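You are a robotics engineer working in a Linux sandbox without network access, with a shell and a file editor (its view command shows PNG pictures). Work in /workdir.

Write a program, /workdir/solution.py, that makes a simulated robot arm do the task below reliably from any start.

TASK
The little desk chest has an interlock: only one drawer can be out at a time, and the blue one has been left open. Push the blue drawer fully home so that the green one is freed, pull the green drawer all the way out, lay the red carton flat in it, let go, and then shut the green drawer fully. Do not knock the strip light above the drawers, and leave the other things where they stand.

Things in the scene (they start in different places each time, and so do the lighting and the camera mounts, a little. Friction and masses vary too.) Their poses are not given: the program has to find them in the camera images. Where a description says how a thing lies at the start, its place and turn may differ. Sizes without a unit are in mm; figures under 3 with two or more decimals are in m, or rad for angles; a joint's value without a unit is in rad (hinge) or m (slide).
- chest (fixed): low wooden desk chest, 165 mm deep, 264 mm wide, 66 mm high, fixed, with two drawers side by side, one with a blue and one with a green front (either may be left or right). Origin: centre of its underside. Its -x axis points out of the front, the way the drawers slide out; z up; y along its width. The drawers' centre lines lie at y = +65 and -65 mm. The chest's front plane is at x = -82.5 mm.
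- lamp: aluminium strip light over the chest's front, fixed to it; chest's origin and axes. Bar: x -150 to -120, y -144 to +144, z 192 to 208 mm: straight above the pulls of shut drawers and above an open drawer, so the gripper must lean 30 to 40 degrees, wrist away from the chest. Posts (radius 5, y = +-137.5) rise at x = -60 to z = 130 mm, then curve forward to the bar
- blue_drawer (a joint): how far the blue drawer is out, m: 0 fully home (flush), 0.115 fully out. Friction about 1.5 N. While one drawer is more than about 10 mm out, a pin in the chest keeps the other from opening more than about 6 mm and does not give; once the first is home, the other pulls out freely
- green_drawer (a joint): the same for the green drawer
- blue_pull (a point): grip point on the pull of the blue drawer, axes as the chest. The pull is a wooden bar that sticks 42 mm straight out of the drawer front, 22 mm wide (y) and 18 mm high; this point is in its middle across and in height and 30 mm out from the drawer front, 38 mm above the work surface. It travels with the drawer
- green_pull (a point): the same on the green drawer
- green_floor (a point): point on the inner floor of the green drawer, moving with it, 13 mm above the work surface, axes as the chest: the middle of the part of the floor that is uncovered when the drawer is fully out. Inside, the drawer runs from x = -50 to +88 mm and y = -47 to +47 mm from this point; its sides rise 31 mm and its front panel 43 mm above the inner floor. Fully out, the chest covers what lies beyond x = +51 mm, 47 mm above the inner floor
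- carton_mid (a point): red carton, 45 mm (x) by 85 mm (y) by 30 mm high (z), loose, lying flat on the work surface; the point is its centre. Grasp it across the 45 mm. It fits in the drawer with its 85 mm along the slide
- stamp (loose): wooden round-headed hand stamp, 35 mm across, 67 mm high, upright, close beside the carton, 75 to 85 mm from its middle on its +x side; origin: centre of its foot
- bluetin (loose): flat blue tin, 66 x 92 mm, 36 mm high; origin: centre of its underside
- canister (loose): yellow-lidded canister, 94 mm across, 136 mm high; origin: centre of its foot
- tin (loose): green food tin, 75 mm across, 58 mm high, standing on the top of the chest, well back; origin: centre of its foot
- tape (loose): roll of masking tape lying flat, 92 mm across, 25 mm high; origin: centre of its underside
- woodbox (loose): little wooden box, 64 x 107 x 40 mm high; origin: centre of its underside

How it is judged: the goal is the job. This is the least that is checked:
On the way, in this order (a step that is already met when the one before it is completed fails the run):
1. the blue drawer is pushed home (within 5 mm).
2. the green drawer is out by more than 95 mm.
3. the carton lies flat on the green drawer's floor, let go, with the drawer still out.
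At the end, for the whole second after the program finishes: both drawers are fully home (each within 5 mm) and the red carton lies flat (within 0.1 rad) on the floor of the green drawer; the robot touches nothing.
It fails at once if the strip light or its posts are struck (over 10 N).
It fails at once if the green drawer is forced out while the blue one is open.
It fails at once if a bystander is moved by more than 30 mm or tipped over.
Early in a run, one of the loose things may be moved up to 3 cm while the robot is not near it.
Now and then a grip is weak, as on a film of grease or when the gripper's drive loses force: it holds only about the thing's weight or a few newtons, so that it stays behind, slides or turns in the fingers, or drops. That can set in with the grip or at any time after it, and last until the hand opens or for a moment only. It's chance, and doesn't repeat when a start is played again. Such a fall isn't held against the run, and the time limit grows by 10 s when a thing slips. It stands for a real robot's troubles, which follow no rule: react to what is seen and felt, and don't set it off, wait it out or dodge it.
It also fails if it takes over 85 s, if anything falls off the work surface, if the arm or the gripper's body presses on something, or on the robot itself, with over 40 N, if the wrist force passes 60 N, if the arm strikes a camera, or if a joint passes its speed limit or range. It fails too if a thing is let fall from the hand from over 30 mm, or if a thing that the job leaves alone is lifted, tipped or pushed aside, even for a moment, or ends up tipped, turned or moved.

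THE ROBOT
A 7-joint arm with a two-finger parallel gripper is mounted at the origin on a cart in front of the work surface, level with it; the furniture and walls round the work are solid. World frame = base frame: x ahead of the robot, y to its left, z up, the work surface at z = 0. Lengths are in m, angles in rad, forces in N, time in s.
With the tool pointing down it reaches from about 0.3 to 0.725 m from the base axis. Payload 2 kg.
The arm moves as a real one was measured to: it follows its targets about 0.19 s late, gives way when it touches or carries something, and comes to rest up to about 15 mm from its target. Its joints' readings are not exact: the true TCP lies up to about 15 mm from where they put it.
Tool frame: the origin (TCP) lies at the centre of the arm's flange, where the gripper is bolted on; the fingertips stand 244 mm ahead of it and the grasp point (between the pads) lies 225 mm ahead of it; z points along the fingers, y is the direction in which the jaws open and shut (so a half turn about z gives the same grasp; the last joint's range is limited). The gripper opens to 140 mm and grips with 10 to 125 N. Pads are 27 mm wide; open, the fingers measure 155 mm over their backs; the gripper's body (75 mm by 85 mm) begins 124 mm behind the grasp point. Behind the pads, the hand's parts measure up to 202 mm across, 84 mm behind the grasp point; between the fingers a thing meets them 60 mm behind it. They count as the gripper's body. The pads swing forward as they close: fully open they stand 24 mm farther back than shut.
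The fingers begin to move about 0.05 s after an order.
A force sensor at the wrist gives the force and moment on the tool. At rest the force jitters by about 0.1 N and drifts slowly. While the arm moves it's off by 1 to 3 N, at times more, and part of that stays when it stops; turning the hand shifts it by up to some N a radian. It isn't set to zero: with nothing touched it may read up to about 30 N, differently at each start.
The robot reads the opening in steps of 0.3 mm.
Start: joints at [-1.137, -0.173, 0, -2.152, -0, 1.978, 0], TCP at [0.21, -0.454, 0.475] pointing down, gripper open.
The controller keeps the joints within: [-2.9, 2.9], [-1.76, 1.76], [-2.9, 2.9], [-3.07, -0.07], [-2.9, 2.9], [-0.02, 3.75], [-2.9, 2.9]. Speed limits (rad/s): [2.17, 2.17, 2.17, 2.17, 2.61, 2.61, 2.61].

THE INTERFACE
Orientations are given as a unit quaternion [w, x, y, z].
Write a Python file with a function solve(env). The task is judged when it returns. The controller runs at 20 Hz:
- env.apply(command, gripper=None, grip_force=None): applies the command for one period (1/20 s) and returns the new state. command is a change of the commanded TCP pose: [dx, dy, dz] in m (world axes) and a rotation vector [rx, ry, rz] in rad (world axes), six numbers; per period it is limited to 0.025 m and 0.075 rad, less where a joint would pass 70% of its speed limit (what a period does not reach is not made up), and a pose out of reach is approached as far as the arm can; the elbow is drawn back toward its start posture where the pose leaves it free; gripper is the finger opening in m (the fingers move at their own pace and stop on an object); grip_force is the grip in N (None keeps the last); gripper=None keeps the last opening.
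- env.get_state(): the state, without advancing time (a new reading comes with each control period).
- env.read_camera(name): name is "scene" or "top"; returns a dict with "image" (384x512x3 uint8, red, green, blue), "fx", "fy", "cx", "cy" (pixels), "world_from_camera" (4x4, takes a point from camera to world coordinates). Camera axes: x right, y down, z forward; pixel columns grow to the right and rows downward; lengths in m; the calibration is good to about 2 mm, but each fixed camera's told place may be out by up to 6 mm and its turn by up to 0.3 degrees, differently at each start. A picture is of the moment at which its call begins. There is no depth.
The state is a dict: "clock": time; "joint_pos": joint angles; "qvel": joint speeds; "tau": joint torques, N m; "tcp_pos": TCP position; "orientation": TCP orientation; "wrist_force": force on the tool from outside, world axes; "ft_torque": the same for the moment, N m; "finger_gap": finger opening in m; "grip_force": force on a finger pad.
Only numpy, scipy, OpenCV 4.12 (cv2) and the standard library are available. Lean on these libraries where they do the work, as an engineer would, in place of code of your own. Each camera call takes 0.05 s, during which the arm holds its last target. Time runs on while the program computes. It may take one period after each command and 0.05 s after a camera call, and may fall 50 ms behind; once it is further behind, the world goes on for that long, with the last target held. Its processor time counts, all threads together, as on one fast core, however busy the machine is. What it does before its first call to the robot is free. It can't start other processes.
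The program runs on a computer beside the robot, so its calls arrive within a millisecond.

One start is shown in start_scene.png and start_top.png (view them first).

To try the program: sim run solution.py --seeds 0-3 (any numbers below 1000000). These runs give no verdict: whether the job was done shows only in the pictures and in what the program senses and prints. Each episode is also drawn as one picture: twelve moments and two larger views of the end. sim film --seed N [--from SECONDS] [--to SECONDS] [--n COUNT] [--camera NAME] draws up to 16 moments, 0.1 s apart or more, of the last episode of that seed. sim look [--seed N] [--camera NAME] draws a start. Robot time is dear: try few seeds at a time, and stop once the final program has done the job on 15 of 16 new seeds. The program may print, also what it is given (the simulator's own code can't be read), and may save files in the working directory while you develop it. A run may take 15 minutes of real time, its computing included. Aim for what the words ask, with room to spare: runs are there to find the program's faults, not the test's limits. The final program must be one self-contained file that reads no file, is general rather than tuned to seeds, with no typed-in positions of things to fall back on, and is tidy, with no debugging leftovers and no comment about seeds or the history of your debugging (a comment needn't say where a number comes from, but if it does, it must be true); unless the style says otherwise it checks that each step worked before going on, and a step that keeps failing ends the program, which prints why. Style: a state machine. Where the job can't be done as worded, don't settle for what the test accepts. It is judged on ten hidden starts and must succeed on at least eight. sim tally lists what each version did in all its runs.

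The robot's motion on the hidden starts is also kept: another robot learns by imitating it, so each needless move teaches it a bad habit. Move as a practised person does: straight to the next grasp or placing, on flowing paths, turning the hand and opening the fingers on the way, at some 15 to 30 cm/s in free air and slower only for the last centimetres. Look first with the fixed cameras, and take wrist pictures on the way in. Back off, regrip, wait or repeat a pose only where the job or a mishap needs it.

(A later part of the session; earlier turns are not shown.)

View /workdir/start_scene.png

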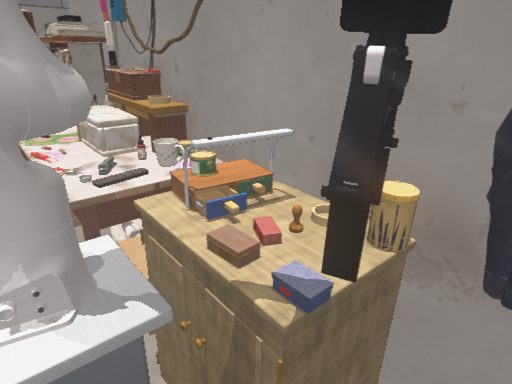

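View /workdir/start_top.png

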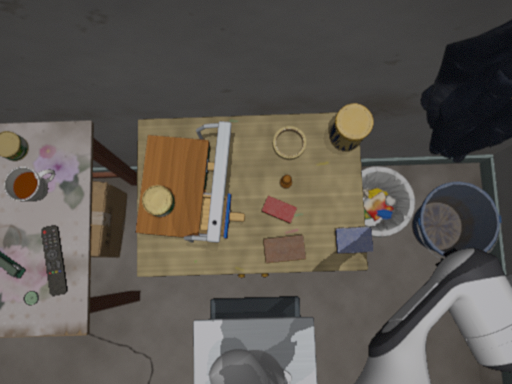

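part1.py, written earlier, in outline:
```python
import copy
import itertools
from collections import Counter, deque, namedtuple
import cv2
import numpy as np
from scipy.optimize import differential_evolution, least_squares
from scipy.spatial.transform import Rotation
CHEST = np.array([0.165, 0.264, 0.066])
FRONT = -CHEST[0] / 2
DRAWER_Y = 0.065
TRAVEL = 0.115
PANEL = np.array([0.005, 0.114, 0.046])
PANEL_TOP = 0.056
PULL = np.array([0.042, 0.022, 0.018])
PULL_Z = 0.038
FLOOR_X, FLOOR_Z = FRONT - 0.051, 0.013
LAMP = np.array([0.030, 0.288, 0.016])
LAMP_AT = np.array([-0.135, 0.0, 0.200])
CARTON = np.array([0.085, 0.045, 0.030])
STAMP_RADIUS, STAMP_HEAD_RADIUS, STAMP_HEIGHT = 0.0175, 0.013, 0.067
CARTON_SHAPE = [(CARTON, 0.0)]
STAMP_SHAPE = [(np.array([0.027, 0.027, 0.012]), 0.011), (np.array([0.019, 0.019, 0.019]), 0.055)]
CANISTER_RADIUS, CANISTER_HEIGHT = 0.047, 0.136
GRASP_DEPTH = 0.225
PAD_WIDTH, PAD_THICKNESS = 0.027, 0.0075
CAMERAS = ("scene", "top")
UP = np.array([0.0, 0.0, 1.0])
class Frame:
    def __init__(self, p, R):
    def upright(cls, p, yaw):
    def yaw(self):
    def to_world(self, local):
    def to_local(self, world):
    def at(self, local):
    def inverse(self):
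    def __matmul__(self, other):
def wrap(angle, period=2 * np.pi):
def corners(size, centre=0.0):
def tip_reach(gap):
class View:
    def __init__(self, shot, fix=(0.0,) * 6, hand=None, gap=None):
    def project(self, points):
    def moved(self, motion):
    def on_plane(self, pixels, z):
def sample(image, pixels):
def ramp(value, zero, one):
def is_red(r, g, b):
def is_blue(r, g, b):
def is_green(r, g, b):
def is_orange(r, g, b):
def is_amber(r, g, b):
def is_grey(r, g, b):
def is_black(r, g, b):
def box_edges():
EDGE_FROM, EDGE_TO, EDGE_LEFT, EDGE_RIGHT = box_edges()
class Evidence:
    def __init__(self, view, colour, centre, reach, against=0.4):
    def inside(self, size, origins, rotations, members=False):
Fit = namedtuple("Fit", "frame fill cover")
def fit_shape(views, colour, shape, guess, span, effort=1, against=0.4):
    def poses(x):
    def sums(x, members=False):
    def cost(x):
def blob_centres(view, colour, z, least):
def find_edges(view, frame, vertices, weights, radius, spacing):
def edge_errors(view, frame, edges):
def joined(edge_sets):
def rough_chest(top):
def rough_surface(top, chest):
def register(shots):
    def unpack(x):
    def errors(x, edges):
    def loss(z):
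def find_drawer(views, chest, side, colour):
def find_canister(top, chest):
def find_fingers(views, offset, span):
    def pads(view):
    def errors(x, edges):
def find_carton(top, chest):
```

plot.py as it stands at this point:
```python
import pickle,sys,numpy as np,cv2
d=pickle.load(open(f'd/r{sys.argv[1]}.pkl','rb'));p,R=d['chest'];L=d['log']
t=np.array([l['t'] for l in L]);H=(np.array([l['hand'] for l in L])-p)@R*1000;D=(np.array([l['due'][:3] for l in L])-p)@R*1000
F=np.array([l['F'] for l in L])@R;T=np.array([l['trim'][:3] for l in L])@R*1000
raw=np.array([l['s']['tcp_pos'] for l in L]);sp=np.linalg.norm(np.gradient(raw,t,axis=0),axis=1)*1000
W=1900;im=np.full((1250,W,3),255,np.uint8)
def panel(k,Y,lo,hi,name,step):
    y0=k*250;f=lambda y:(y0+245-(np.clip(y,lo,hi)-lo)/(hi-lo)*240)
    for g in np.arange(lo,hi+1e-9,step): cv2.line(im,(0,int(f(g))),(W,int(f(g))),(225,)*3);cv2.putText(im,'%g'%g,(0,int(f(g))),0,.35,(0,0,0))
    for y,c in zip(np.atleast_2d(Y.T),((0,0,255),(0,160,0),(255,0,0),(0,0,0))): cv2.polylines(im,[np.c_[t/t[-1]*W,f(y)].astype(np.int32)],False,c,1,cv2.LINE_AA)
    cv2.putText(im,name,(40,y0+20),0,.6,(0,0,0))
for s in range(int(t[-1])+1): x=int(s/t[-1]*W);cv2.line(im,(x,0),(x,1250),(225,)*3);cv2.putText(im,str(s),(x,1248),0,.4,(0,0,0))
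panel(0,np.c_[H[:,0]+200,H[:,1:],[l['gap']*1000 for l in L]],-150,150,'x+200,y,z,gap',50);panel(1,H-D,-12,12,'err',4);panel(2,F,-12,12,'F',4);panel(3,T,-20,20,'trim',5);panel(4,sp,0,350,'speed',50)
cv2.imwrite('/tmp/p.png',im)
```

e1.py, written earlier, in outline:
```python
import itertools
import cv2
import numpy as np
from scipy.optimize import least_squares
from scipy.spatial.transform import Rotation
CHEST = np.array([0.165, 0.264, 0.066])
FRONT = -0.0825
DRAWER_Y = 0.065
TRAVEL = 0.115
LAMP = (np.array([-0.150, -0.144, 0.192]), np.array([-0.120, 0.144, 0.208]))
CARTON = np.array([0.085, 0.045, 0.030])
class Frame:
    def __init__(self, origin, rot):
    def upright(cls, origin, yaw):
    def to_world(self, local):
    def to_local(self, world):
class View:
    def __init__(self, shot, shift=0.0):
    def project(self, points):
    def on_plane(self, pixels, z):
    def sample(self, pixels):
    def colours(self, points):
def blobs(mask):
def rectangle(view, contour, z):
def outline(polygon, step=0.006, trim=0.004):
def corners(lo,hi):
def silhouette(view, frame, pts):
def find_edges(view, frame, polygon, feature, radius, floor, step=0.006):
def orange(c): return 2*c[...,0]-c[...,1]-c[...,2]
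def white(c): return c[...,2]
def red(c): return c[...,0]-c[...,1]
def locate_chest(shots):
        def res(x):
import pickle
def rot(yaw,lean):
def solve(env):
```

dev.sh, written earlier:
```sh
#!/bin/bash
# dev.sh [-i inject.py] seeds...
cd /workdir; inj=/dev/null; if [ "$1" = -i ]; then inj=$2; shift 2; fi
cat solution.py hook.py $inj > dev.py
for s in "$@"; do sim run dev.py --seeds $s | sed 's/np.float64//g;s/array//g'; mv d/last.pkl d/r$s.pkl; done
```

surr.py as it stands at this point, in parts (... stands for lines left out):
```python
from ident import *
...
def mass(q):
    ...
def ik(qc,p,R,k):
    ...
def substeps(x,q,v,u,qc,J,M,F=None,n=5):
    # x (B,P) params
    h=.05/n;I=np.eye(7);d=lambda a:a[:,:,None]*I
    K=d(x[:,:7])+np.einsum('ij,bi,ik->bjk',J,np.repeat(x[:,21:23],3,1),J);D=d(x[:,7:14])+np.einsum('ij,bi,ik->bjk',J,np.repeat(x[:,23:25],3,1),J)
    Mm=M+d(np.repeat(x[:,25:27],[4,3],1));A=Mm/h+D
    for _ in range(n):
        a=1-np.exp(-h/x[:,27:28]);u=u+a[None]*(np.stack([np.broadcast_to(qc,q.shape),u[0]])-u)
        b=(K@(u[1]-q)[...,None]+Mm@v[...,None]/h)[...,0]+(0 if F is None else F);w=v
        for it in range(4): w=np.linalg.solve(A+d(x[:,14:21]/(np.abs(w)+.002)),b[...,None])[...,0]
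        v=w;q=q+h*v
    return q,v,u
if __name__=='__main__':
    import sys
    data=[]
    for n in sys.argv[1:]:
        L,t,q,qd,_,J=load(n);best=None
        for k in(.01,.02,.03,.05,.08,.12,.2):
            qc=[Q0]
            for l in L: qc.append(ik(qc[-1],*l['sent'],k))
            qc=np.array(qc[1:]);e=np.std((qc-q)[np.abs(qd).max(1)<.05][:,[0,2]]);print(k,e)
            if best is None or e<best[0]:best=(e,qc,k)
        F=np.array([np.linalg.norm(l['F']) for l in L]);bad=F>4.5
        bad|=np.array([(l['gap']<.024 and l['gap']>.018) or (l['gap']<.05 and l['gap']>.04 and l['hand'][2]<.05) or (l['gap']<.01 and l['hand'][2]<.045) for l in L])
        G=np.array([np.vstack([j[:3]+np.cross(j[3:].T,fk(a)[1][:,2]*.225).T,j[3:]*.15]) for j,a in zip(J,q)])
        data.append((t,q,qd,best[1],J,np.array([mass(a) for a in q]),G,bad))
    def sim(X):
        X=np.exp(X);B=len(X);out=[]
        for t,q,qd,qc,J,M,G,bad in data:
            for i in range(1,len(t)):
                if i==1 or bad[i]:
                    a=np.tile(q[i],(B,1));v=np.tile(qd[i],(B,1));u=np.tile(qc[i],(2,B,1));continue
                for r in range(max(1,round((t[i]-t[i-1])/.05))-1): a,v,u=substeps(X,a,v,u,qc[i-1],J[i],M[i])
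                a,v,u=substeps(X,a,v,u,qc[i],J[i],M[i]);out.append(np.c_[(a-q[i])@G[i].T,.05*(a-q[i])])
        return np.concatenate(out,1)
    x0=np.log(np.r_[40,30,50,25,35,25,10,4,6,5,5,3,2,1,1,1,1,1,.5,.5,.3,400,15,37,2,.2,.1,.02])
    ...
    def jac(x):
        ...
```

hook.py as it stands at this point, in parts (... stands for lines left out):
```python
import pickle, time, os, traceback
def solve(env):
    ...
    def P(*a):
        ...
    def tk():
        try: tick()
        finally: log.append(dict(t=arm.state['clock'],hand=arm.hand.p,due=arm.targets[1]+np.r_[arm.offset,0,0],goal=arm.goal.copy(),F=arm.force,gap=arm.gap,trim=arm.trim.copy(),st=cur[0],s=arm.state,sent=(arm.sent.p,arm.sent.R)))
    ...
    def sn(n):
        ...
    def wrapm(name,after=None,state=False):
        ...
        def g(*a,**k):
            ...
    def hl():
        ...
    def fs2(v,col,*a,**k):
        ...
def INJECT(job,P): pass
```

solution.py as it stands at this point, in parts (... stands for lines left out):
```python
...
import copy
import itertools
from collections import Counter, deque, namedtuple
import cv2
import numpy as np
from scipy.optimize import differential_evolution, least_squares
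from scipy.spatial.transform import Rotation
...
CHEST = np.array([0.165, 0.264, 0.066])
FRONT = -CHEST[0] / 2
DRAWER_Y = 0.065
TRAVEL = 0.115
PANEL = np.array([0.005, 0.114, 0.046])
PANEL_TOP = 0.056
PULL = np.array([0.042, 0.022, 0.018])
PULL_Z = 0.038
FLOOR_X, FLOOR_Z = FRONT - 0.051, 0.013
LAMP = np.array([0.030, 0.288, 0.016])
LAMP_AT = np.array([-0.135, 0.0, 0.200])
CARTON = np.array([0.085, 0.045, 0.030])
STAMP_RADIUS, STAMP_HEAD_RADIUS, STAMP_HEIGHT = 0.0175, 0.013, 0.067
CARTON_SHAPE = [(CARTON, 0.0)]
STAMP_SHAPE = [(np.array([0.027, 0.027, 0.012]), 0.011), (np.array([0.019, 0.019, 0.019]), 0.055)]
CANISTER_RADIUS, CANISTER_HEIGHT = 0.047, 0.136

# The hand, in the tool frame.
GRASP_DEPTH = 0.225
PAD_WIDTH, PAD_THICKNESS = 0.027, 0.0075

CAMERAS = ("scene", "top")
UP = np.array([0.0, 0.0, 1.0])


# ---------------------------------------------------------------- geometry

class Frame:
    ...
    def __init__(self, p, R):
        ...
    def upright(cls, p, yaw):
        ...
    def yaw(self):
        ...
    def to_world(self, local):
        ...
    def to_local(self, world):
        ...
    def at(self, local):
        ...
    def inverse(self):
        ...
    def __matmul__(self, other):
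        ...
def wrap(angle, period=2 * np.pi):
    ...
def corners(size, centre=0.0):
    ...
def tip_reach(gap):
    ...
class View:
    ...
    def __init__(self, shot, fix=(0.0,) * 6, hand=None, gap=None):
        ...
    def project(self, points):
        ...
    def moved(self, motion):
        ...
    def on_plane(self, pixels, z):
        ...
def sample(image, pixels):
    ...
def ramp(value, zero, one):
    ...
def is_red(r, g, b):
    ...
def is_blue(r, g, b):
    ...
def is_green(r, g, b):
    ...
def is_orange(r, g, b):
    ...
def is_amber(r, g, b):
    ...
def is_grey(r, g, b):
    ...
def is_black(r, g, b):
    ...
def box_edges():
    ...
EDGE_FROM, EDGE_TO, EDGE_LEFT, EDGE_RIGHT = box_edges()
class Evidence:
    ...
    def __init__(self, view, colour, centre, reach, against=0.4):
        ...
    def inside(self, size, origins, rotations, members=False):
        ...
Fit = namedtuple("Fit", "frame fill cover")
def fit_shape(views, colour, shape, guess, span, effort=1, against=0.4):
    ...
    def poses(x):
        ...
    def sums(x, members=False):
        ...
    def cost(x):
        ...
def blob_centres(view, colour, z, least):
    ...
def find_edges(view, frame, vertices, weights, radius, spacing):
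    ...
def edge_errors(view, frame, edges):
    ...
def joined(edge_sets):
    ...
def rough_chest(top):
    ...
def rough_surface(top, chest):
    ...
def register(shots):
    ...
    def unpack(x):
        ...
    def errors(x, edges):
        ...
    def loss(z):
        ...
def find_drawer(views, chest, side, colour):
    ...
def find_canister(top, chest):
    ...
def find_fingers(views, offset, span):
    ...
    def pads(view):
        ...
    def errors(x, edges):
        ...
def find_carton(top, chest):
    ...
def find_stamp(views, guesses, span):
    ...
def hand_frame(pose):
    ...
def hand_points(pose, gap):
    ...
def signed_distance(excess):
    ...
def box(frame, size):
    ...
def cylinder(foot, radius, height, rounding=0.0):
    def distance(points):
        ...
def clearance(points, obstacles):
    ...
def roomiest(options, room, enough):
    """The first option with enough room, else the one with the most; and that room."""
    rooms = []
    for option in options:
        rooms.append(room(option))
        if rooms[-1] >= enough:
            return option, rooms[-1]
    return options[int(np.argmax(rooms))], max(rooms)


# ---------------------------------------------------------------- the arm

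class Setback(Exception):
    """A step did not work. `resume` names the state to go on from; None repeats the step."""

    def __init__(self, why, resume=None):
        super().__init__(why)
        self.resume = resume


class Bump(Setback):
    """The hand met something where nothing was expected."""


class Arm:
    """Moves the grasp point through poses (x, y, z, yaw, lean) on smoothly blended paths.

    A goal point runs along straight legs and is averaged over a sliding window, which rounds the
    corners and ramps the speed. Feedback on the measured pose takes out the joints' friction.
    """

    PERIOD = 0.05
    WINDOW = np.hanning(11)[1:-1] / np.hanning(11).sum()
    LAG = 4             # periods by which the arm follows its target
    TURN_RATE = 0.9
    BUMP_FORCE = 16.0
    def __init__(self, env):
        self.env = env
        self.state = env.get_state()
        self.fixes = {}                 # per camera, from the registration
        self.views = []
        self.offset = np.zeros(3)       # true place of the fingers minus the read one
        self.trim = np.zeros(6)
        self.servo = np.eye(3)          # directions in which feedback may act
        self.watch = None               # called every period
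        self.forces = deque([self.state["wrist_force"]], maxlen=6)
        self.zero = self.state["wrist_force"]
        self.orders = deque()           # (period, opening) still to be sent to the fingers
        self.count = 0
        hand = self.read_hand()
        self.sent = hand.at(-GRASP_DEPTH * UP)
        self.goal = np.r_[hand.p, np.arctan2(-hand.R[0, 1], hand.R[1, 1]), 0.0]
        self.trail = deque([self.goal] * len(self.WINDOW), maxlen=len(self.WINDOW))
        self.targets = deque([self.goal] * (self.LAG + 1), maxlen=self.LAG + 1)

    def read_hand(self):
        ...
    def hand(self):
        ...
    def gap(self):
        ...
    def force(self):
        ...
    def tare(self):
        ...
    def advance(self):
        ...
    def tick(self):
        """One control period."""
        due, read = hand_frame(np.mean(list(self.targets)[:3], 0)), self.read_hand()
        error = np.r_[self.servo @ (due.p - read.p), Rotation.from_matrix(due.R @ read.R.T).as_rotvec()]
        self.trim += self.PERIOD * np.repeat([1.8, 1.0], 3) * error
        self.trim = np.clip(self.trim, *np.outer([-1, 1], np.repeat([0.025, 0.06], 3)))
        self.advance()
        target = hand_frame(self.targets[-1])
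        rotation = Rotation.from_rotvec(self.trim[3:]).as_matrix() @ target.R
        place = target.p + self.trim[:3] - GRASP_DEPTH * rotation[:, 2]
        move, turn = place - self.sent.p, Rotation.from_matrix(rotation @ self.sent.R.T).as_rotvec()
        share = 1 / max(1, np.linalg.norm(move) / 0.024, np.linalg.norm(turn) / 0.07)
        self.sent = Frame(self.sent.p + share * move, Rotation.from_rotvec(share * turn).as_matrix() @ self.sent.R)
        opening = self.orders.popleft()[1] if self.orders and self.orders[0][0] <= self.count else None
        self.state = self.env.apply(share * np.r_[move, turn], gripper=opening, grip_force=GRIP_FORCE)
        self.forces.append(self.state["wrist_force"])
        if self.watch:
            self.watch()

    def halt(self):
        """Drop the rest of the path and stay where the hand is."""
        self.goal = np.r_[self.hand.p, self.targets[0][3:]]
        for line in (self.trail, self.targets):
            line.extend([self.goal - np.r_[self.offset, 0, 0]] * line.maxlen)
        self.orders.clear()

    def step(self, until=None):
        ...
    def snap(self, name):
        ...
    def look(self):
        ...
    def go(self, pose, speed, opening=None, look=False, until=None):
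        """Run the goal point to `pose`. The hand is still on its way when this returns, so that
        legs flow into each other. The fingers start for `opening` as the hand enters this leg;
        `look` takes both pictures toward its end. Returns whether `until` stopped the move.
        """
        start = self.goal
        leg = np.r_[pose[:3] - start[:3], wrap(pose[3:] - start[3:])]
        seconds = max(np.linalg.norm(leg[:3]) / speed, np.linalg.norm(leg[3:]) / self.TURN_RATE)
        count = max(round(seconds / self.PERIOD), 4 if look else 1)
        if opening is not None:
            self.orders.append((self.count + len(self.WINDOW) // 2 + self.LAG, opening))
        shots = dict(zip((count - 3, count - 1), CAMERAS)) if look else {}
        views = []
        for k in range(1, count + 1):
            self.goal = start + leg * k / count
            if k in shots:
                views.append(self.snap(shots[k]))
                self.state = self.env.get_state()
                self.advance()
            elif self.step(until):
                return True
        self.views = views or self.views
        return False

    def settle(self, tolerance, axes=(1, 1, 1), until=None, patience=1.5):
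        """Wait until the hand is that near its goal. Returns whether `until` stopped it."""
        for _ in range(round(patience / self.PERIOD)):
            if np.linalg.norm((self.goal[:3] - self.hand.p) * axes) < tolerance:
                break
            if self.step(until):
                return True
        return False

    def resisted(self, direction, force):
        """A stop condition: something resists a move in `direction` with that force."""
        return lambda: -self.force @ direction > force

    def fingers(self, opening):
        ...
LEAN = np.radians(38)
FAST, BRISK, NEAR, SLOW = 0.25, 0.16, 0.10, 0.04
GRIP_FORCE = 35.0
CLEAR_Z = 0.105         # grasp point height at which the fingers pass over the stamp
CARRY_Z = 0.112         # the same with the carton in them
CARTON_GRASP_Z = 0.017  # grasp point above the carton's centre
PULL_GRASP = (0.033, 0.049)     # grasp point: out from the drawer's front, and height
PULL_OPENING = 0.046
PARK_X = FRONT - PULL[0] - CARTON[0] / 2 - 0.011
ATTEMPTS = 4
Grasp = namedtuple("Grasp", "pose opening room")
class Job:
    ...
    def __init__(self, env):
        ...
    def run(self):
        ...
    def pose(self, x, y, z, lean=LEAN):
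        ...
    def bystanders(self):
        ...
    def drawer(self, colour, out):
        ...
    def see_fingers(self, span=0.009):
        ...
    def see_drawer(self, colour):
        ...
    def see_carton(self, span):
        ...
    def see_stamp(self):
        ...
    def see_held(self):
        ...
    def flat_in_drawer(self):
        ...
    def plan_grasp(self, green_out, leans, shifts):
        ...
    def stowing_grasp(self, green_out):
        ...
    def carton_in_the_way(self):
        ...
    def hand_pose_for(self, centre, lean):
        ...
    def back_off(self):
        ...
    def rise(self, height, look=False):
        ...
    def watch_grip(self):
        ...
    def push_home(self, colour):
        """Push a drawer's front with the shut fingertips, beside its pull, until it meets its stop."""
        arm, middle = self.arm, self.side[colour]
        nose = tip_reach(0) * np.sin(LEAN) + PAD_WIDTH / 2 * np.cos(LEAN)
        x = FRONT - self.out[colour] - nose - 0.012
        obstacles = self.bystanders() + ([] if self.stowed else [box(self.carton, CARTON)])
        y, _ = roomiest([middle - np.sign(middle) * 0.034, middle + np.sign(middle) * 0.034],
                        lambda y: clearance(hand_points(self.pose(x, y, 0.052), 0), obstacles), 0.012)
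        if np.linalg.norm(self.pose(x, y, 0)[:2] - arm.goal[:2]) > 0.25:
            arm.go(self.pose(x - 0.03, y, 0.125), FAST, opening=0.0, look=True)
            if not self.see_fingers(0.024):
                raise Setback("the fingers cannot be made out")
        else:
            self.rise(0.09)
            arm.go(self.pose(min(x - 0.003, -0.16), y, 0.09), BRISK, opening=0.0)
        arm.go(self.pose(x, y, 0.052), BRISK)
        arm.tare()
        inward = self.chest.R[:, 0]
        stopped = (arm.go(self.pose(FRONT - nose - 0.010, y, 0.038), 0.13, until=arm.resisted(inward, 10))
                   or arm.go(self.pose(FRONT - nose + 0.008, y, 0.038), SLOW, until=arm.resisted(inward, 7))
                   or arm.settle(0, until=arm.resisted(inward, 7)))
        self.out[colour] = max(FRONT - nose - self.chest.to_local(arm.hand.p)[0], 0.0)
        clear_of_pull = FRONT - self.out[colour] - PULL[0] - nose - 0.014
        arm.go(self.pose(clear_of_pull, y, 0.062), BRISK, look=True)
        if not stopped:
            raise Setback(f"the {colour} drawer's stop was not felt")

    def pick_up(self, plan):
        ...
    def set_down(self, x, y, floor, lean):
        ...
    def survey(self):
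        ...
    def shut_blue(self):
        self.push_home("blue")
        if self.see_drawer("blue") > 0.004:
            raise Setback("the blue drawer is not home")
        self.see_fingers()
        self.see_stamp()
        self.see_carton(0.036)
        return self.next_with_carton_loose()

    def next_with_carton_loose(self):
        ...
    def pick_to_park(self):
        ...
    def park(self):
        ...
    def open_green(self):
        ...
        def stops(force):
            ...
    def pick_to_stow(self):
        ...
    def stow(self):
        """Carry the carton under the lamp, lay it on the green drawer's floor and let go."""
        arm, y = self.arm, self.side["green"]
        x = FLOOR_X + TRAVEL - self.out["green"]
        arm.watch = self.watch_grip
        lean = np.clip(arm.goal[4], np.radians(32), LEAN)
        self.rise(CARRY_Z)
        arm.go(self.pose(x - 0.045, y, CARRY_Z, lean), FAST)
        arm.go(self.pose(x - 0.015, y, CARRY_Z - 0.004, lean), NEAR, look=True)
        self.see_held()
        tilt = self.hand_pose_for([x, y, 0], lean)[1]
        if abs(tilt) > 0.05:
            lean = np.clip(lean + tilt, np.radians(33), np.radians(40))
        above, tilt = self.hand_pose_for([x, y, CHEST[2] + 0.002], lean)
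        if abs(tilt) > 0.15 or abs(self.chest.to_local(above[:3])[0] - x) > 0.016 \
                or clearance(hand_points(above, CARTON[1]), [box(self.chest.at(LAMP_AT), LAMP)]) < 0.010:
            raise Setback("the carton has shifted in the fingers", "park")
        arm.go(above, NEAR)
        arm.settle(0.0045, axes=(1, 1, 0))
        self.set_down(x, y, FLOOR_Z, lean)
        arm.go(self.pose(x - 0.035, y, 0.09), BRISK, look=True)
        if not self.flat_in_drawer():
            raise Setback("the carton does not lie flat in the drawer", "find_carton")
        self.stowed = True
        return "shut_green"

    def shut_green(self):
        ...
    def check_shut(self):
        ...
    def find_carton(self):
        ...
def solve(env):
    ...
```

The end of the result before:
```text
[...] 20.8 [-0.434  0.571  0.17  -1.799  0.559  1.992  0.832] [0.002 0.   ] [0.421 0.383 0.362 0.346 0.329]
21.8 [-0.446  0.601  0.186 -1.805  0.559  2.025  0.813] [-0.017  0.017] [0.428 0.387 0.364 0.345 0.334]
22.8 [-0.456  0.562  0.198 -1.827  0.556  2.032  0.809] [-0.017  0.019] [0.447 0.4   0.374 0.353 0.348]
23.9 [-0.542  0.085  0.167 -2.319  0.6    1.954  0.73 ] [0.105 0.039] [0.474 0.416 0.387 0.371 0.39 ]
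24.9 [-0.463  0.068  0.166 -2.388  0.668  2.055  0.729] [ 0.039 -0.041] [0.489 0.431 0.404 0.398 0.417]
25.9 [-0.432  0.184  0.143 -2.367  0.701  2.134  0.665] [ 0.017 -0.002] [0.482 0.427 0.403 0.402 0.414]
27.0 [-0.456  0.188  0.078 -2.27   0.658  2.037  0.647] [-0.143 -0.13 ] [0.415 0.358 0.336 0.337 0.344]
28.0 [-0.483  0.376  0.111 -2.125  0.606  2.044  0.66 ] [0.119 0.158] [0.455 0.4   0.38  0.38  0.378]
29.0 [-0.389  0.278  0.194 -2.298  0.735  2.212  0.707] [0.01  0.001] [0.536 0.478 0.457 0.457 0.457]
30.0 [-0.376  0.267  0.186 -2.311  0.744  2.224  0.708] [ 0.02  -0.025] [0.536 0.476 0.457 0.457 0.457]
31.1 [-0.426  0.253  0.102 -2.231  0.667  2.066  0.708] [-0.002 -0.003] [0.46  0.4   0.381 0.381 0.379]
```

```bash
cd /workdir; sed -i 's/@(Q0-qc)$/@((Q0-qc)*np.eye(7)[2])/; s/for k in(.01,.02,.03,.05,.08,.12,.2)/for k in(.01,.015,.02,.025,.03,.04,.05,.08)/' surr.py; OPENBLAS_NUM_THREADS=1 python3 surr.py 7
```

```text
0.01 0.06534847008239017
0.015 0.09559173838274146
0.02 0.11396706572754398
0.025 0.12581155413919554
0.03 0.13422565275623832
0.04 0.1458262501603724
0.05 0.15376004595870665
0.08 0.16774170700738672
[[111.519  49.817  58.35   45.382  27.245  21.228   6.59 ]
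 [ 16.046  12.782  10.443  11.464   2.952   2.741   0.924]
 [  0.724   0.766   0.941   0.774   0.876   0.663   0.305]] [265.697  12.118  27.849   2.23    0.566   0.056   0.031] [6.005 5.926 5.37  1.82  1.393 1.903 2.355 1.034 2.602 1.032 0.802 0.812 0.868] [1.832 1.34  1.836 0.685 0.522 0.666 2.37  0.276 2.519 0.247 0.693 0.426 0.453]
```

```bash
cd /workdir; cat > tune.py <<'E'
from surr import *
import sys
from multiprocessing import Pool
from part1 import Frame
par=np.load('d/par.npy')
def hand_frame(pose):
    c, s = np.cos(pose[4]), np.sin(pose[4])
    return Frame(pose[:3], Frame.upright(pose[:3], pose[3]).R @ np.array([[-c, 0, s], [0, 1, 0], [-s, 0, -c]]))
def gpJ(q):
    p,R,J=fk(q);return p+.225*R[:,2],R,J,np.vstack([J[:3]+np.cross(J[3:].T,.225*R[:,2]).T,J[3:]])
def raw(sg,yaw0,NW):
    ch=Frame.upright([.5,.18,0],yaw0);Ln=np.radians(38);P=lambda x,y,z,dy=0:np.r_[ch.to_world(np.array([x,y*sg,z])/1000),yaw0+dy,Ln]
    W=[(P(-235,-31,125),.25),(P(-205,-31,52),.16),(P(-115,-31,38),.13),(P(-104,-31,38),.04),6,(P(-160,-31,62),.16),(P(-155,65,70),.2),(P(-115,65,49),.1),14,(P(-218,65,49),.13),(P(-230,65,49),.04),8,(P(-230,65,105),.16),(P(-330,30,100,-.5),.25),(P(-330,30,60,-.5),.1),(P(-330,30,32,-.5),.08),14,(P(-330,30,112,-.5),.16),(P(-178,65,112),.25),(P(-133,65,100),.1),4,(P(-133,65,53),.1),(P(-133,65,45),.04),12,(P(-168,65,90),.16),(P(-235,31,90),.16),(P(-232,31,52),.16),(P(-115,31,38),.13),12]
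    p,R,_,_=gpJ(Q0);g=np.r_[p,2.0047,0];out=[g]*NW
    for w in W:
        if isinstance(w,int): out+=[g]*w;continue
        n=max(1,round(max(np.linalg.norm((w[0]-g)[:3])/w[1],np.linalg.norm((w[0]-g)[3:])/.9)/.05));out+=list(np.linspace(g,w[0],n+1)[1:]);g=w[0]
    k=np.hanning(NW+2)[1:-1];k/=k.sum();out=np.array(out)
    return np.array([k@out[i:i+NW] for i in range(len(out)-NW)])
def twist(a,b): return np.r_[a.p-b.p,Ro.from_matrix(a.R@b.R.T).as_rotvec()]
def run(c,ref,par=par):
    lag,ine,fr,(kp,ki,kd,kpr,kir,eps)=c[:7],c[7:14],c[14:21],c[21:27]
    q=Q0[None].copy();v=0*q;u=np.tile(Q0,(2,1,1));qc=Q0.copy();trim=np.zeros(6);E=[];C=[];ep=np.zeros(6)
    Fr=[hand_frame(r) for r in ref]
    for i in range(3,len(ref)):
        p,R,J,G=gpJ(q[0]);e=twist(Fr[i-3],Frame(p,R));E.append(e)
        Gi=np.linalg.pinv(G);v1,v0=Gi@twist(Fr[i],Fr[i-1])/.05,Gi@twist(Fr[i-1],Fr[i-2])/.05;w=(v1+v0)/2
        trim+=.05*np.repeat([ki,kir],3)*e
        corr=G@(lag*w+ine*(v1-v0)/.05+fr*np.tanh(w/abs(eps)))+trim+np.repeat([kp,kpr],3)*e+np.repeat([kd,0],3)*(e-ep)/.05;ep=e
        Rc=Ro.from_rotvec(corr[3:]).as_matrix()@Fr[i-1].R;pc=Fr[i-1].p+corr[:3]-.225*Rc[:,2];C.append(pc)
        qc=ik(qc,pc,Rc,.006);q,v,u=substeps(par[None],q,v,u,qc,J,mass(q[0]))
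    return np.array(E),np.array(C)
NW=11
refs=[raw(1,1.6,NW),raw(-1,1.45,NW)]
p2=par.copy();p2[14:21]*=.75;p2[27]*=1.3
def res(c):
    o=[]
    for r,p in zip(refs,(par,p2)):
        E,C=run(c,r,p);o+=[(E*[1,1,1,.1,.1,.1]).ravel(),.35*np.diff(C,3,axis=0).ravel()]
    return np.concatenate(o)
def rep(n,c):
    for r,p in zip(refs,(par,p2)):
        E,C=run(c,r,p);e=np.linalg.norm(E[:,:3],axis=1)*1000;print(n,'rms %.1f max %.1f'%(np.sqrt((e**2).mean()),e.max()),'rot max %.1f'%np.degrees(abs(E[:,3:]).max()),'step %.1f'%(1000*np.linalg.norm(np.diff(C,axis=0),axis=1).max()),'jerk %.2f'%(1000*np.diff(C,3,axis=0).std()))
if __name__=='__main__':
    c0=np.r_[.08,.17,.12,.16,.1,.12,.11,.01,.017,.01,.012,.005,.005,.005,.005,.008,.005,.009,.015,.012,.015,.4,1.5,.05,.3,1,.03]
    rep('init',c0);sc=np.r_[[.05]*7,[.01]*7,[.006]*7,.5,1.5,.08,.5,1,.02]
    with Pool(4) as pool:
        f=lambda c:np.r_[res(c),.004*(c-c0)/sc]
        def jac(c):
            r=pool.map(res,[c]+[c+.05*s*e for s,e in zip(sc,np.eye(27))]);return np.vstack([((np.array(r[1:])-r[0])/(.05*sc[:,None])).T,np.diag(.004/sc)])
        s=least_squares(f,c0,jac,x_scale=sc,max_nfev=12)
    print(s.x[:21].reshape(3,7),s.x[21:]);rep('opt',s.x);np.save('d/c.npy',s.x)
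E
time OPENBLAS_NUM_THREADS=1 python3 tune.py
```

```text
init rms 4.1 max 11.3 rot max 1.7 step 13.9 jerk 1.19
init rms 3.7 max 9.2 rot max 1.8 step 14.9 jerk 1.15
[[0.119 0.179 0.109 0.177 0.111 0.156 0.14 ]
 [0.011 0.018 0.014 0.013 0.002 0.007 0.005]
 [0.003 0.003 0.005 0.004 0.021 0.013 0.015]] [ 1.604  0.42   0.136  1.168 -0.028  0.029]
opt rms 1.6 max 3.5 rot max 0.8 step 13.0 jerk 0.99
opt rms 1.6 max 3.6 rot max 0.6 step 15.7 jerk 0.91

real	6m41.194s
user	20m59.257s
sys	0m0.481s
```

```bash
cd /workdir; cat > t9.py <<'E'
import tune
from tune import *
c=np.r_[.12,.18,.11,.18,.11,.155,.14,.011,.018,.014,.013,.002,.007,.005,.003,.003,.005,.005,.019,.013,.015,1.3,1.0,.11,.9,0,.03]
rep('pick',c);tune.p2[27]=par[27]*2;tune.p2[14:21]=par[14:21]*.5;rep('delay x2, low friction',c);tune.p2[27]=par[27];tune.p2[14:21]=par[14:21]*1.5;rep('high friction',c)
E
OPENBLAS_NUM_THREADS=1 python3 t9.py
python3 - <<'E'
s=open('/workdir/solution.py').read()
def rep(a,b):
    global s
    assert s.count(a)==1,a
    s=s.replace(a,b)
rep('''class Setback(''','''def jacobian(joints):
    """From joint speeds to the grasp point's linear and angular velocity."""
    point, axes, origins, shafts = np.zeros(3), np.eye(3), [], []
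    for (across, along, twist), angle in zip(LINKS, joints):
        point = point + across * axes[:, 0]
        axes = axes @ cv2.Rodrigues(np.radians([twist, 0.0, 0.0]))[0] @ cv2.Rodrigues(angle * UP)[0]
        point = point + along * axes[:, 2]
        origins.append(point)
        shafts.append(axes[:, 2])
    return np.hstack([np.cross(shafts, point + GRASP_DEPTH * axes[:, 2] - origins), shafts]).T


def difference(a, b):
    """The shift and the rotation vector that take frame b to frame a."""
    return np.r_[a.p - b.p, Rotation.from_matrix(a.R @ b.R.T).as_rotvec()]


class Setback(''')
rep('''CAMERAS = (''','''# The arm's links as modified Denavit-Hartenberg rows: a, d, alpha in degrees.
LINKS = ((0, 0.333, 0), (0, 0, -90), (0, 0.316, 90), (0.0825, 0, 90), (-0.0825, 0.384, -90), (0, 0, 90),
         (0.088, 0.107, 90))

CAMERAS = (''')
rep('''corners and ramps the speed. Feedback on the measured pose takes out the joints' friction.
''','''corners and ramps the speed. The commands lead this path by what each joint would lag behind
    it, and feedback on the measured pose takes out the rest.
''')
rep('''    WINDOW = np.hanning(11)[1:-1] / np.hanning(11).sum()
    LAG = 4             # periods by which the arm follows its target
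''','''    WINDOW = np.hanning(13)[1:-1] / np.hanning(13).sum()
    DELAY = len(WINDOW) // 2 + 3    # periods by which the hand follows the goal point
    # Lead of each joint: per unit of speed, per unit of acceleration, and against dry friction.
    LEAD = np.array([[0.120, 0.180, 0.110, 0.180, 0.110, 0.155, 0.140],
                     [0.011, 0.018, 0.014, 0.013, 0.002, 0.007, 0.005],
                     [0.003, 0.003, 0.005, 0.005, 0.019, 0.013, 0.015]])
    # Proportional, integral and derivative gains, for position and for orientation.
    GAINS = np.repeat([[1.3, 0.9], [1.0, 0.0], [0.11, 0.0]], 3, axis=1)
''')
rep("        self.trim = np.zeros(6)\n","        self.error, self.error_sum, self.error_clock = np.zeros(6), np.zeros(6), -1.0\n")
rep("deque([self.goal] * (self.LAG + 1), maxlen=self.LAG + 1)","deque([self.goal] * 4, maxlen=4)")
a=s.index("        due, read = hand_frame(np.mean");b=s.index("        opening = self.orders.popleft()")
s=s[:a]+'''        self.advance()
        due, before, target, after = (hand_frame(pose) for pose in self.targets)
        error = difference(due, self.read_hand())
        error[:3] = self.servo @ error[:3]
        error_rate = (error - self.error) / max(self.state["clock"] - self.error_clock, self.PERIOD)
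        self.error, self.error_clock = error, self.state["clock"]
        self.error_sum = np.clip(self.error_sum + error * self.PERIOD, -0.015, 0.015)
        feedback = np.sum(self.GAINS * [error, self.error_sum, error_rate], 0)

        to_hand = jacobian(self.state["joint_pos"])
        steps = np.array([difference(target, before), difference(after, target)])
        early, late = steps @ np.linalg.pinv(to_hand, 0.02).T / self.PERIOD
        speed = (early + late) / 2
        lead = to_hand @ np.sum(self.LEAD * [speed, (late - early) / self.PERIOD, np.tanh(speed / 0.03)], 0)

        wanted = Frame(target.p + (lead + feedback)[:3], cv2.Rodrigues((lead + feedback)[3:])[0] @ target.R)
        command = difference(wanted.at(-GRASP_DEPTH * UP), self.sent)
        command /= max(1, np.linalg.norm(command[:3]) / 0.022, np.linalg.norm(command[3:]) / 0.07)
        self.sent = Frame(self.sent.p + command[:3], cv2.Rodrigues(command[3:])[0] @ self.sent.R)
'''+s[b:]
rep("self.env.apply(share * np.r_[move, turn],","self.env.apply(command,")
rep("self.count + len(self.WINDOW) // 2 + self.LAG","self.count + self.DELAY")
rep("        self.orders.clear()\n","        self.error[:3] = 0\n        self.orders.clear()\n")
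rep('''        arm.go(self.pose(x, y, 0.052), BRISK)
        arm.tare()''','''        arm.go(self.pose(x, y, 0.052), BRISK, look=far)
        if far:
            self.see_fingers()
        arm.tare()''')
rep("        if np.linalg.norm(self.pose(x, y, 0)[:2] - arm.goal[:2]) > 0.25:","        far = np.linalg.norm(self.pose(x, y, 0)[:2] - arm.goal[:2]) > 0.25\n        if far:")
rep('''not home")
        self.see_fingers()
''','''not home")
''')
rep('''FRONT - nose + 0.008, y, 0.038), SLOW, until=arm.resisted(inward, 7))
                   or arm.settle(0, until=arm.resisted(inward, 7)))''','''FRONT - nose + 0.011, y, 0.038), SLOW, until=arm.resisted(inward, 7))
                   or arm.settle(0, until=arm.resisted(inward, 6)))''')
rep("arm.go(self.pose(x - 0.015, y, CARRY_Z - 0.004, lean), NEAR, look=True)","arm.go(self.pose(x - 0.008, y, CARRY_Z - 0.008, lean), NEAR, look=True)")
open('/workdir/solution.py','w').write(s)
E
sed -i "s/trim=arm.trim.copy()/trim=arm.error_sum.copy()/; s/due=arm.targets\[1\]/due=arm.targets[1]/" hook.py; ./dev.sh 7; python3 plot.py 7
```

View /tmp/p.png

```text
pick rms 1.8 max 3.8 rot max 0.7 step 11.9 jerk 0.90
pick rms 1.7 max 3.8 rot max 0.8 step 15.1 jerk 0.81
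delay x2, low friction rms 1.8 max 3.8 rot max 0.7 step 11.9 jerk 0.90
delay x2, low friction rms 3.2 max 8.2 rot max 1.7 step 16.4 jerk 0.81
high friction rms 1.8 max 3.8 rot max 0.7 step 11.9 jerk 0.90
high friction rms 2.9 max 7.3 rot max 1.2 step 15.1 jerk 0.94
seed 7: ran (30.68 s, 0.13 s of it while the program computed)
  peaks (forces smoothed over 0.04 s; joint_speed as a share of its limit): {'wrist_N': 26.11, 'joint_speed': 0.53}
  printed:
     0.00 == survey
     0.00    see_drawer ('blue', 110.7) [3ms]
     0.00    survey (0.065, (([-267.8,   50.4,   15. ]), -26), ([-276.1,  -34. ,    0. ])) [527ms]
     0.00 == shut_blue
     2.53    see_fingers (np.True_, ([-5.5,  9.2,  2. ])) [51ms]
     3.03    see_fingers (np.True_, ([-6.2,  8.9,  3.2])) [56ms]
     4.68    halt at [-102.5 -102.7   42.4] F [-6.4  0.4  5.4] gap -0.0
     5.08    see_drawer ('blue', 0.0) [3ms]
     5.08    see_stamp [-276.1  -34.     0. ] [48ms]
     5.08       fit [-264.    48.5   15. ] pitch 0 fill 0.54 cover 0.98
     5.08    see_carton (True, (([-264. ,   48.5,   15. ]), -26)) [40ms]
     5.08 == pick_to_park
     6.28    see_fingers (np.True_, ([-5.1,  7.5,  3.8])) [69ms]
     6.28       fit [-267.5   50.3   15. ] pitch 0 fill 0.73 cover 0.93
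     6.28    see_carton (True, (([-267.5,   50.3,   15. ]), -25)) [43ms]
     8.88    pick_up ('held', ([11.1,  0. , 12.1]), 'room', (23.6), 'lean', 38) [462ms]
     8.88 == park
    10.88    halt at [-186.4  -79.1   49.1] F [-0.4 -3.   4.2] gap 43.6
    park: the carton caught on the way down
    10.88    halt at [-186.4  -79.1   49.1] F [-0.4 -3.   4.2] gap 43.6
    11.58 == park
    13.03    halt at [-184.5  -57.6   27.4] F [-12.9   7.6  18.6] gap 43.6
    13.48       fit [-186.2  -65.5   15. ] pitch 0 fill 0.80 cover 0.92
    13.48    see_carton (True, (([-186.2,  -65.5,   15. ]), 1)) [31ms]
    13.48 == open_green
    15.93    halt at [-116.7   64.4   48.2] F [ 1.4  0.1 -1.2] gap 20.2
    17.58    halt at [-228.1   66.3   47.9] F [ 7.9 -0.7 -2.5] gap 20.2
    18.13    see_drawer ('green', 114.1) [5ms]
    18.13    see_stamp [-275.9  -33.6    0. ] [36ms]
    18.13       fit [-188.6  -56.6   15. ] pitch 0 fill 0.70 cover 0.97
    18.13    see_carton (True, (([-188.6,  -56.6,   15. ]), -7)) [43ms]
    18.13 == pick_to_stow
    18.88    see_fingers (np.True_, ([-5.4,  7. ,  3.8])) [52ms]
    18.88       fit [-191.   -56.3   15. ] pitch 0 fill 0.85 cover 0.96
    18.88    see_carton (True, (([-191. ,  -56.3,   15. ]), -7)) [51ms]
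    20.23    pick_up ('held', ([10.2,  0. , 15.1]), 'room', (20.4), 'lean', 38) [317ms]
    20.23 == stow
    21.63       fit [-184.    24.2   93.2] pitch -1 fill 0.72 cover 0.92
    21.63    see_held (([ 9.4, -2.2, 13.9]), (-1.2)) [49ms]
    22.68    halt at [-141.7   55.5   72.4] F [-0.9 -3.4  4.4] gap 43.6
    stow: the carton caught on the way down
    22.68    halt at [-141.7   55.5   72.4] F [-0.9 -3.4  4.4] gap 43.6
    23.38 == stow
    23.98       fit [-165.6   47.5   86.7] pitch -5 fill 0.64 cover 0.94
    23.98    see_held (([10.5, -1.7, 13. ]), (-4.1)) [43ms]
    25.58    halt at [-138.2   52.7   59.1] F [-0.4 -4.7  4.7] gap 43.3
    26.03       fit [-137.4   61.1   28. ] pitch 0 fill 0.36 cover 0.92
    26.03    flat_in_drawer True [39ms]
    26.03 == shut_green
    28.43    halt at [-103.9   26.7   39.3] F [-8.4 -1.6  5.5] gap -0.0
    28.83    see_drawer ('green', 0.0) [6ms]
    28.83 == check_shut
    29.38    see_drawer ('green', 0.0) [3ms]
    29.38    see_drawer ('blue', 0.0) [4ms]
    Done: the carton is in the green drawer and both drawers are shut.
    29.38 end
seed 7 drawn, picture: /workdir/pics/film_18_7.png
1 run
```

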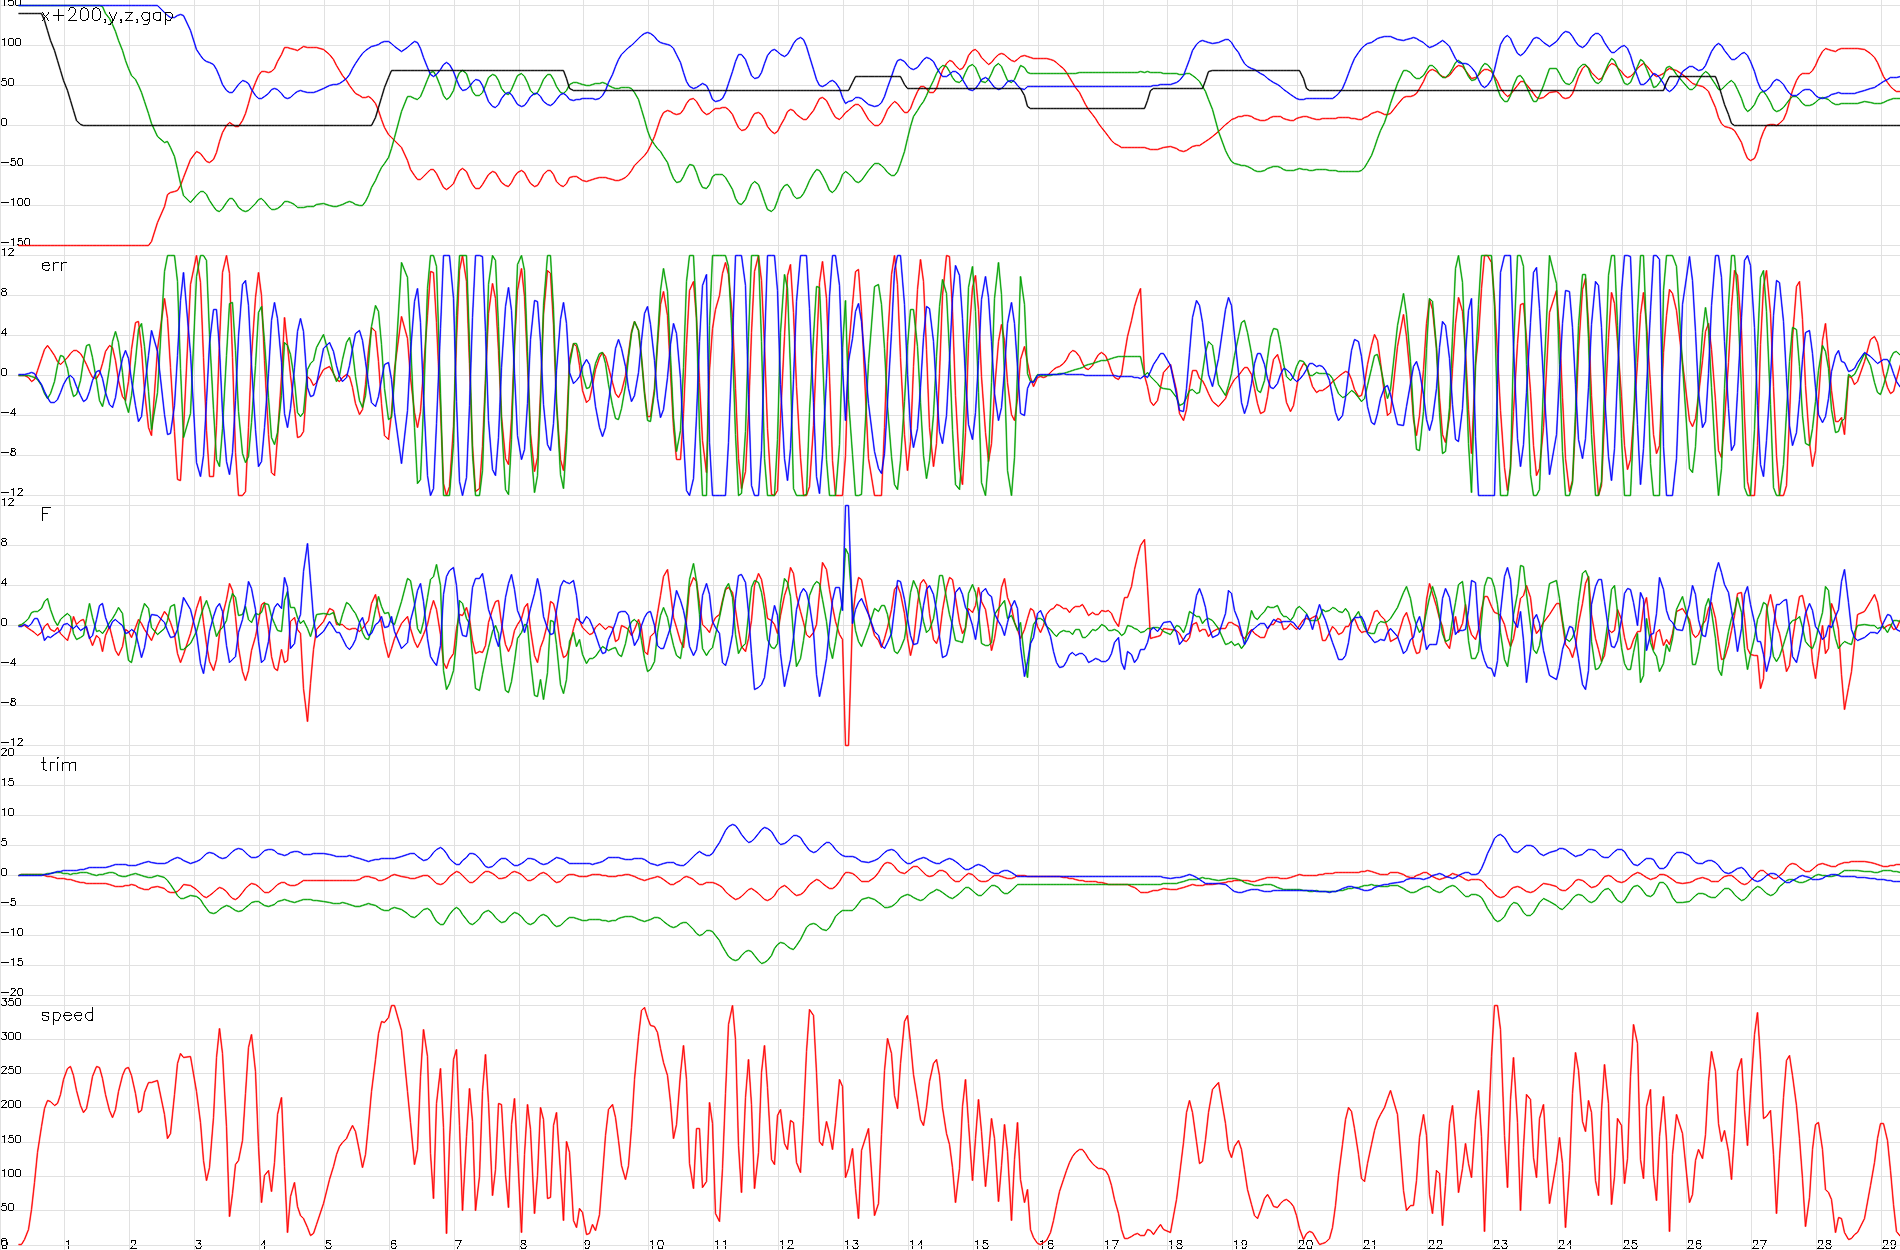

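```bash
cd /workdir; cp d/r7.pkl d/rosc.pkl; python3 - <<'E'
import pickle,numpy as np
from e1 import rot
x,shots,log,pics=pickle.load(open('d/e1.pkl','rb'))
L=[dict(t=s['clock'],s=s,F=np.zeros(3),gap=.07,hand=np.ones(3),sent=(r[:3]-.225*rot(*r[3:])[:,2],rot(*r[3:]))) for r,s in log]
pickle.dump(dict(log=L),open('d/re1.pkl','wb'))
s=open('surr.py').read()
s=s.replace('''        a=1-np.exp(-h/x[:,27:28]);u=u+a[None]*(np.stack([np.broadcast_to(qc,q.shape),u[0]])-u)
        b=(K@(u[1]-q)''','''        u=np.concatenate([np.broadcast_to(qc,q.shape)[None],u[:-1]])
        w=np.exp(-.5*((np.arange(25)[:,None]*h-x[:,27])/x[:,28])**2);w/=w.sum(0)
        b=(K@((u*w[...,None]).sum(0)-q)''').replace("np.tile(qc[i],(2,B,1))","np.repeat(qc[np.maximum(0,i-np.arange(25)//5)][:,None],B,1)").replace(".2,.1,.02])",".4,.1,.07,.02])").replace("(.01,.015,.02,.025,.03,.04,.05,.08)","(.002,.003,.004,.005,.006,.008)").replace("bad=F>4.5","bad=F>9").replace("<.05) or","<.06) or")
s=s.replace("40,30,50,25,35,25,10,4,6,5,5,3,2,1","80,50,60,45,30,22,8,10,11,9,10,3,2.5,1")
open('surr.py','w').write(s)
s=open('tune.py').read().replace("np.tile(Q0,(2,1,1))","np.tile(Q0,(25,1,1))")
open('tune.py','w').write(s)
E
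OPENBLAS_NUM_THREADS=1 python3 surr.py osc e1
```

```text
0.002 0.1625420623457009
0.003 0.12196674582498104
0.004 0.0883806571836783
0.005 0.06140250816038333
0.006 0.04176597590855306
0.008 0.034362593258378926
0.002 0.15455906903414068
0.003 0.1339913949587091
0.004 0.11517108867575507
0.005 0.09795514342696492
0.006 0.08222430941516012
0.008 0.054899893016629266
[[ 9.744 34.147  2.592 19.327 22.167 25.366 10.427]
 [ 3.635  7.104  5.436  5.216  1.792  1.476  1.273]
 [ 0.008  1.605  0.005  0.775  0.677  0.988  0.427]] [461.856  16.017  47.899   2.553   0.165   0.029   0.089   0.009] [4.334 2.979 2.541 1.097 0.931 1.189 1.992 0.568 2.073 0.707 0.742 0.502 0.538] [3.284 1.399 1.947 0.53  0.613 0.686 1.917 0.32  1.959 0.507 0.655 0.242 0.461]
```

```bash
cd /workdir; python3 - <<'E'
s=open('tune.py').read()
s=s.replace("p2=par.copy();p2[14:21]*=.75;p2[27]*=1.3","p2=np.r_[111.5,49.8,58.35,45.4,27.2,21.2,6.6,16,12.8,10.4,11.5,2.95,2.74,.92,.72,.77,.94,.77,.88,.66,.3,266,12.1,27.8,2.23,.25,.04,.089,.01];par[[0,2,7,9,14,16]]=40,40,6,6,.4,.4")
s=s.replace("c0=np.r_[.08,.17,.12,.16,.1,.12,.11,.01,.017,.01,.012,.005,.005,.005,.005,.008,.005,.009,.015,.012,.015,.4,1.5,.05,.3,1,.03]","c0=np.r_[.12,.18,.11,.18,.11,.155,.14,.011,.018,.014,.013,.002,.007,.005,.003,.003,.005,.005,.019,.013,.015,.5,1.0,.03,.3,0,.03];rep('old',np.r_[c0[:21],1.3,1,.11,.9,0,.03])")
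s=s.replace("sc=np.r_[[.05]*7,[.01]*7,[.006]*7,.5,1.5,.08,.5,1,.02]","sc=np.r_[[.05]*7,[.01]*7,[.006]*7,.03,.3,.004,.03,.1,.02]").replace("max_nfev=12","max_nfev=7")
open('tune.py','w').write(s)
E
OPENBLAS_NUM_THREADS=1 python3 tune.py; cat > t9.py <<'E'
from tune import *
c=np.load('d/c.npy')
def one(g):
    o=[]
    for k in(1,1.6):
        for r,p in zip(refs,(par,p2)):
            E,C=run(np.r_[c[:21],np.array(g)*k,c[26]],r,p);e=np.linalg.norm(E[:,:3],axis=1)*1000;o+=['%.1f/%.1f/j%.1f'%(np.sqrt((e**2).mean()),e.max(),1000*np.diff(C,3,axis=0).std())]
    return g,o
with Pool(4) as p:
    for r in p.map(one,[(0,0,0,0,0),(0,1,0,0,0),(.3,1,0,.3,0),(.3,1,.03,.3,0),(.5,1,0,.3,0),(.5,1,.03,.3,0),(.5,1,.03,0,0),(.5,2,.03,.3,0),(.5,1,.06,.3,0),(.7,1,.04,.3,0),(.7,1,.04,.6,0),(.5,.5,.03,.3,.5)]):print(r)
E
OPENBLAS_NUM_THREADS=1 python3 t9.py
```

```text
old rms 600.5 max 1433.4 rot max 168.2 step 8222.4 jerk 6731.28
old rms 2.4 max 4.9 rot max 1.2 step 14.9 jerk 0.96
init rms 3.3 max 7.5 rot max 0.9 step 11.7 jerk 0.74
init rms 3.2 max 7.0 rot max 1.5 step 14.8 jerk 0.69
[[0.155 0.185 0.087 0.183 0.119 0.162 0.153]
 [0.007 0.017 0.016 0.012 0.002 0.007 0.005]
 [0.001 0.003 0.006 0.004 0.022 0.014 0.015]] [ 0.602  0.833  0.038  0.322 -0.     0.027]
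opt rms 3.1 max 6.8 rot max 0.9 step 11.8 jerk 0.78
opt rms 2.7 max 5.8 rot max 1.0 step 14.8 jerk 0.71
((0, 0, 0, 0, 0), ['4.6/8.6/j0.7', '3.8/7.2/j0.7', '4.6/8.6/j0.7', '3.8/7.2/j0.7'])
((0, 1, 0, 0, 0), ['4.4/8.5/j0.7', '4.1/8.5/j0.7', '4.5/8.4/j0.7', '4.3/8.8/j0.7'])
((0.3, 1, 0, 0.3, 0), ['3.7/7.9/j0.7', '3.4/7.2/j0.7', '3.5/8.0/j0.7', '3.2/6.5/j0.7'])
((0.3, 1, 0.03, 0.3, 0), ['3.6/7.2/j0.8', '3.2/6.8/j0.7', '3.2/6.7/j0.8', '2.9/6.0/j0.7'])
((0.5, 1, 0, 0.3, 0), ['3.4/7.8/j0.7', '3.1/6.6/j0.7', '3.1/8.4/j0.8', '2.9/5.8/j0.7'])
((0.5, 1, 0.03, 0.3, 0), ['3.3/7.0/j0.8', '2.9/6.2/j0.7', '2.9/6.7/j0.8', '2.6/5.4/j0.7'])
((0.5, 1, 0.03, 0, 0), ['3.3/7.1/j0.8', '2.9/6.2/j0.7', '2.9/6.7/j0.8', '2.6/5.4/j0.7'])
((0.5, 2, 0.03, 0.3, 0), ['3.2/7.1/j0.8', '3.0/6.4/j0.7', '2.9/7.7/j0.8', '2.8/6.0/j0.7'])
((0.5, 1, 0.06, 0.3, 0), ['3.1/6.5/j0.8', '2.8/5.8/j0.7', '2.8/6.2/j1.0', '2.4/5.0/j0.8'])
((0.7, 1, 0.04, 0.3, 0), ['3.0/6.7/j0.8', '2.7/5.6/j0.7', '2.8/6.9/j0.9', '2.3/5.0/j0.7'])
((0.7, 1, 0.04, 0.6, 0), ['3.0/6.6/j0.8', '2.6/5.6/j0.7', '2.8/7.0/j0.9', '2.3/4.9/j0.7'])
((0.5, 0.5, 0.03, 0.3, 0.5), ['3.3/6.9/j0.8', '2.9/5.9/j0.7', '2.9/6.5/j0.8', '2.5/5.3/j0.7'])
```

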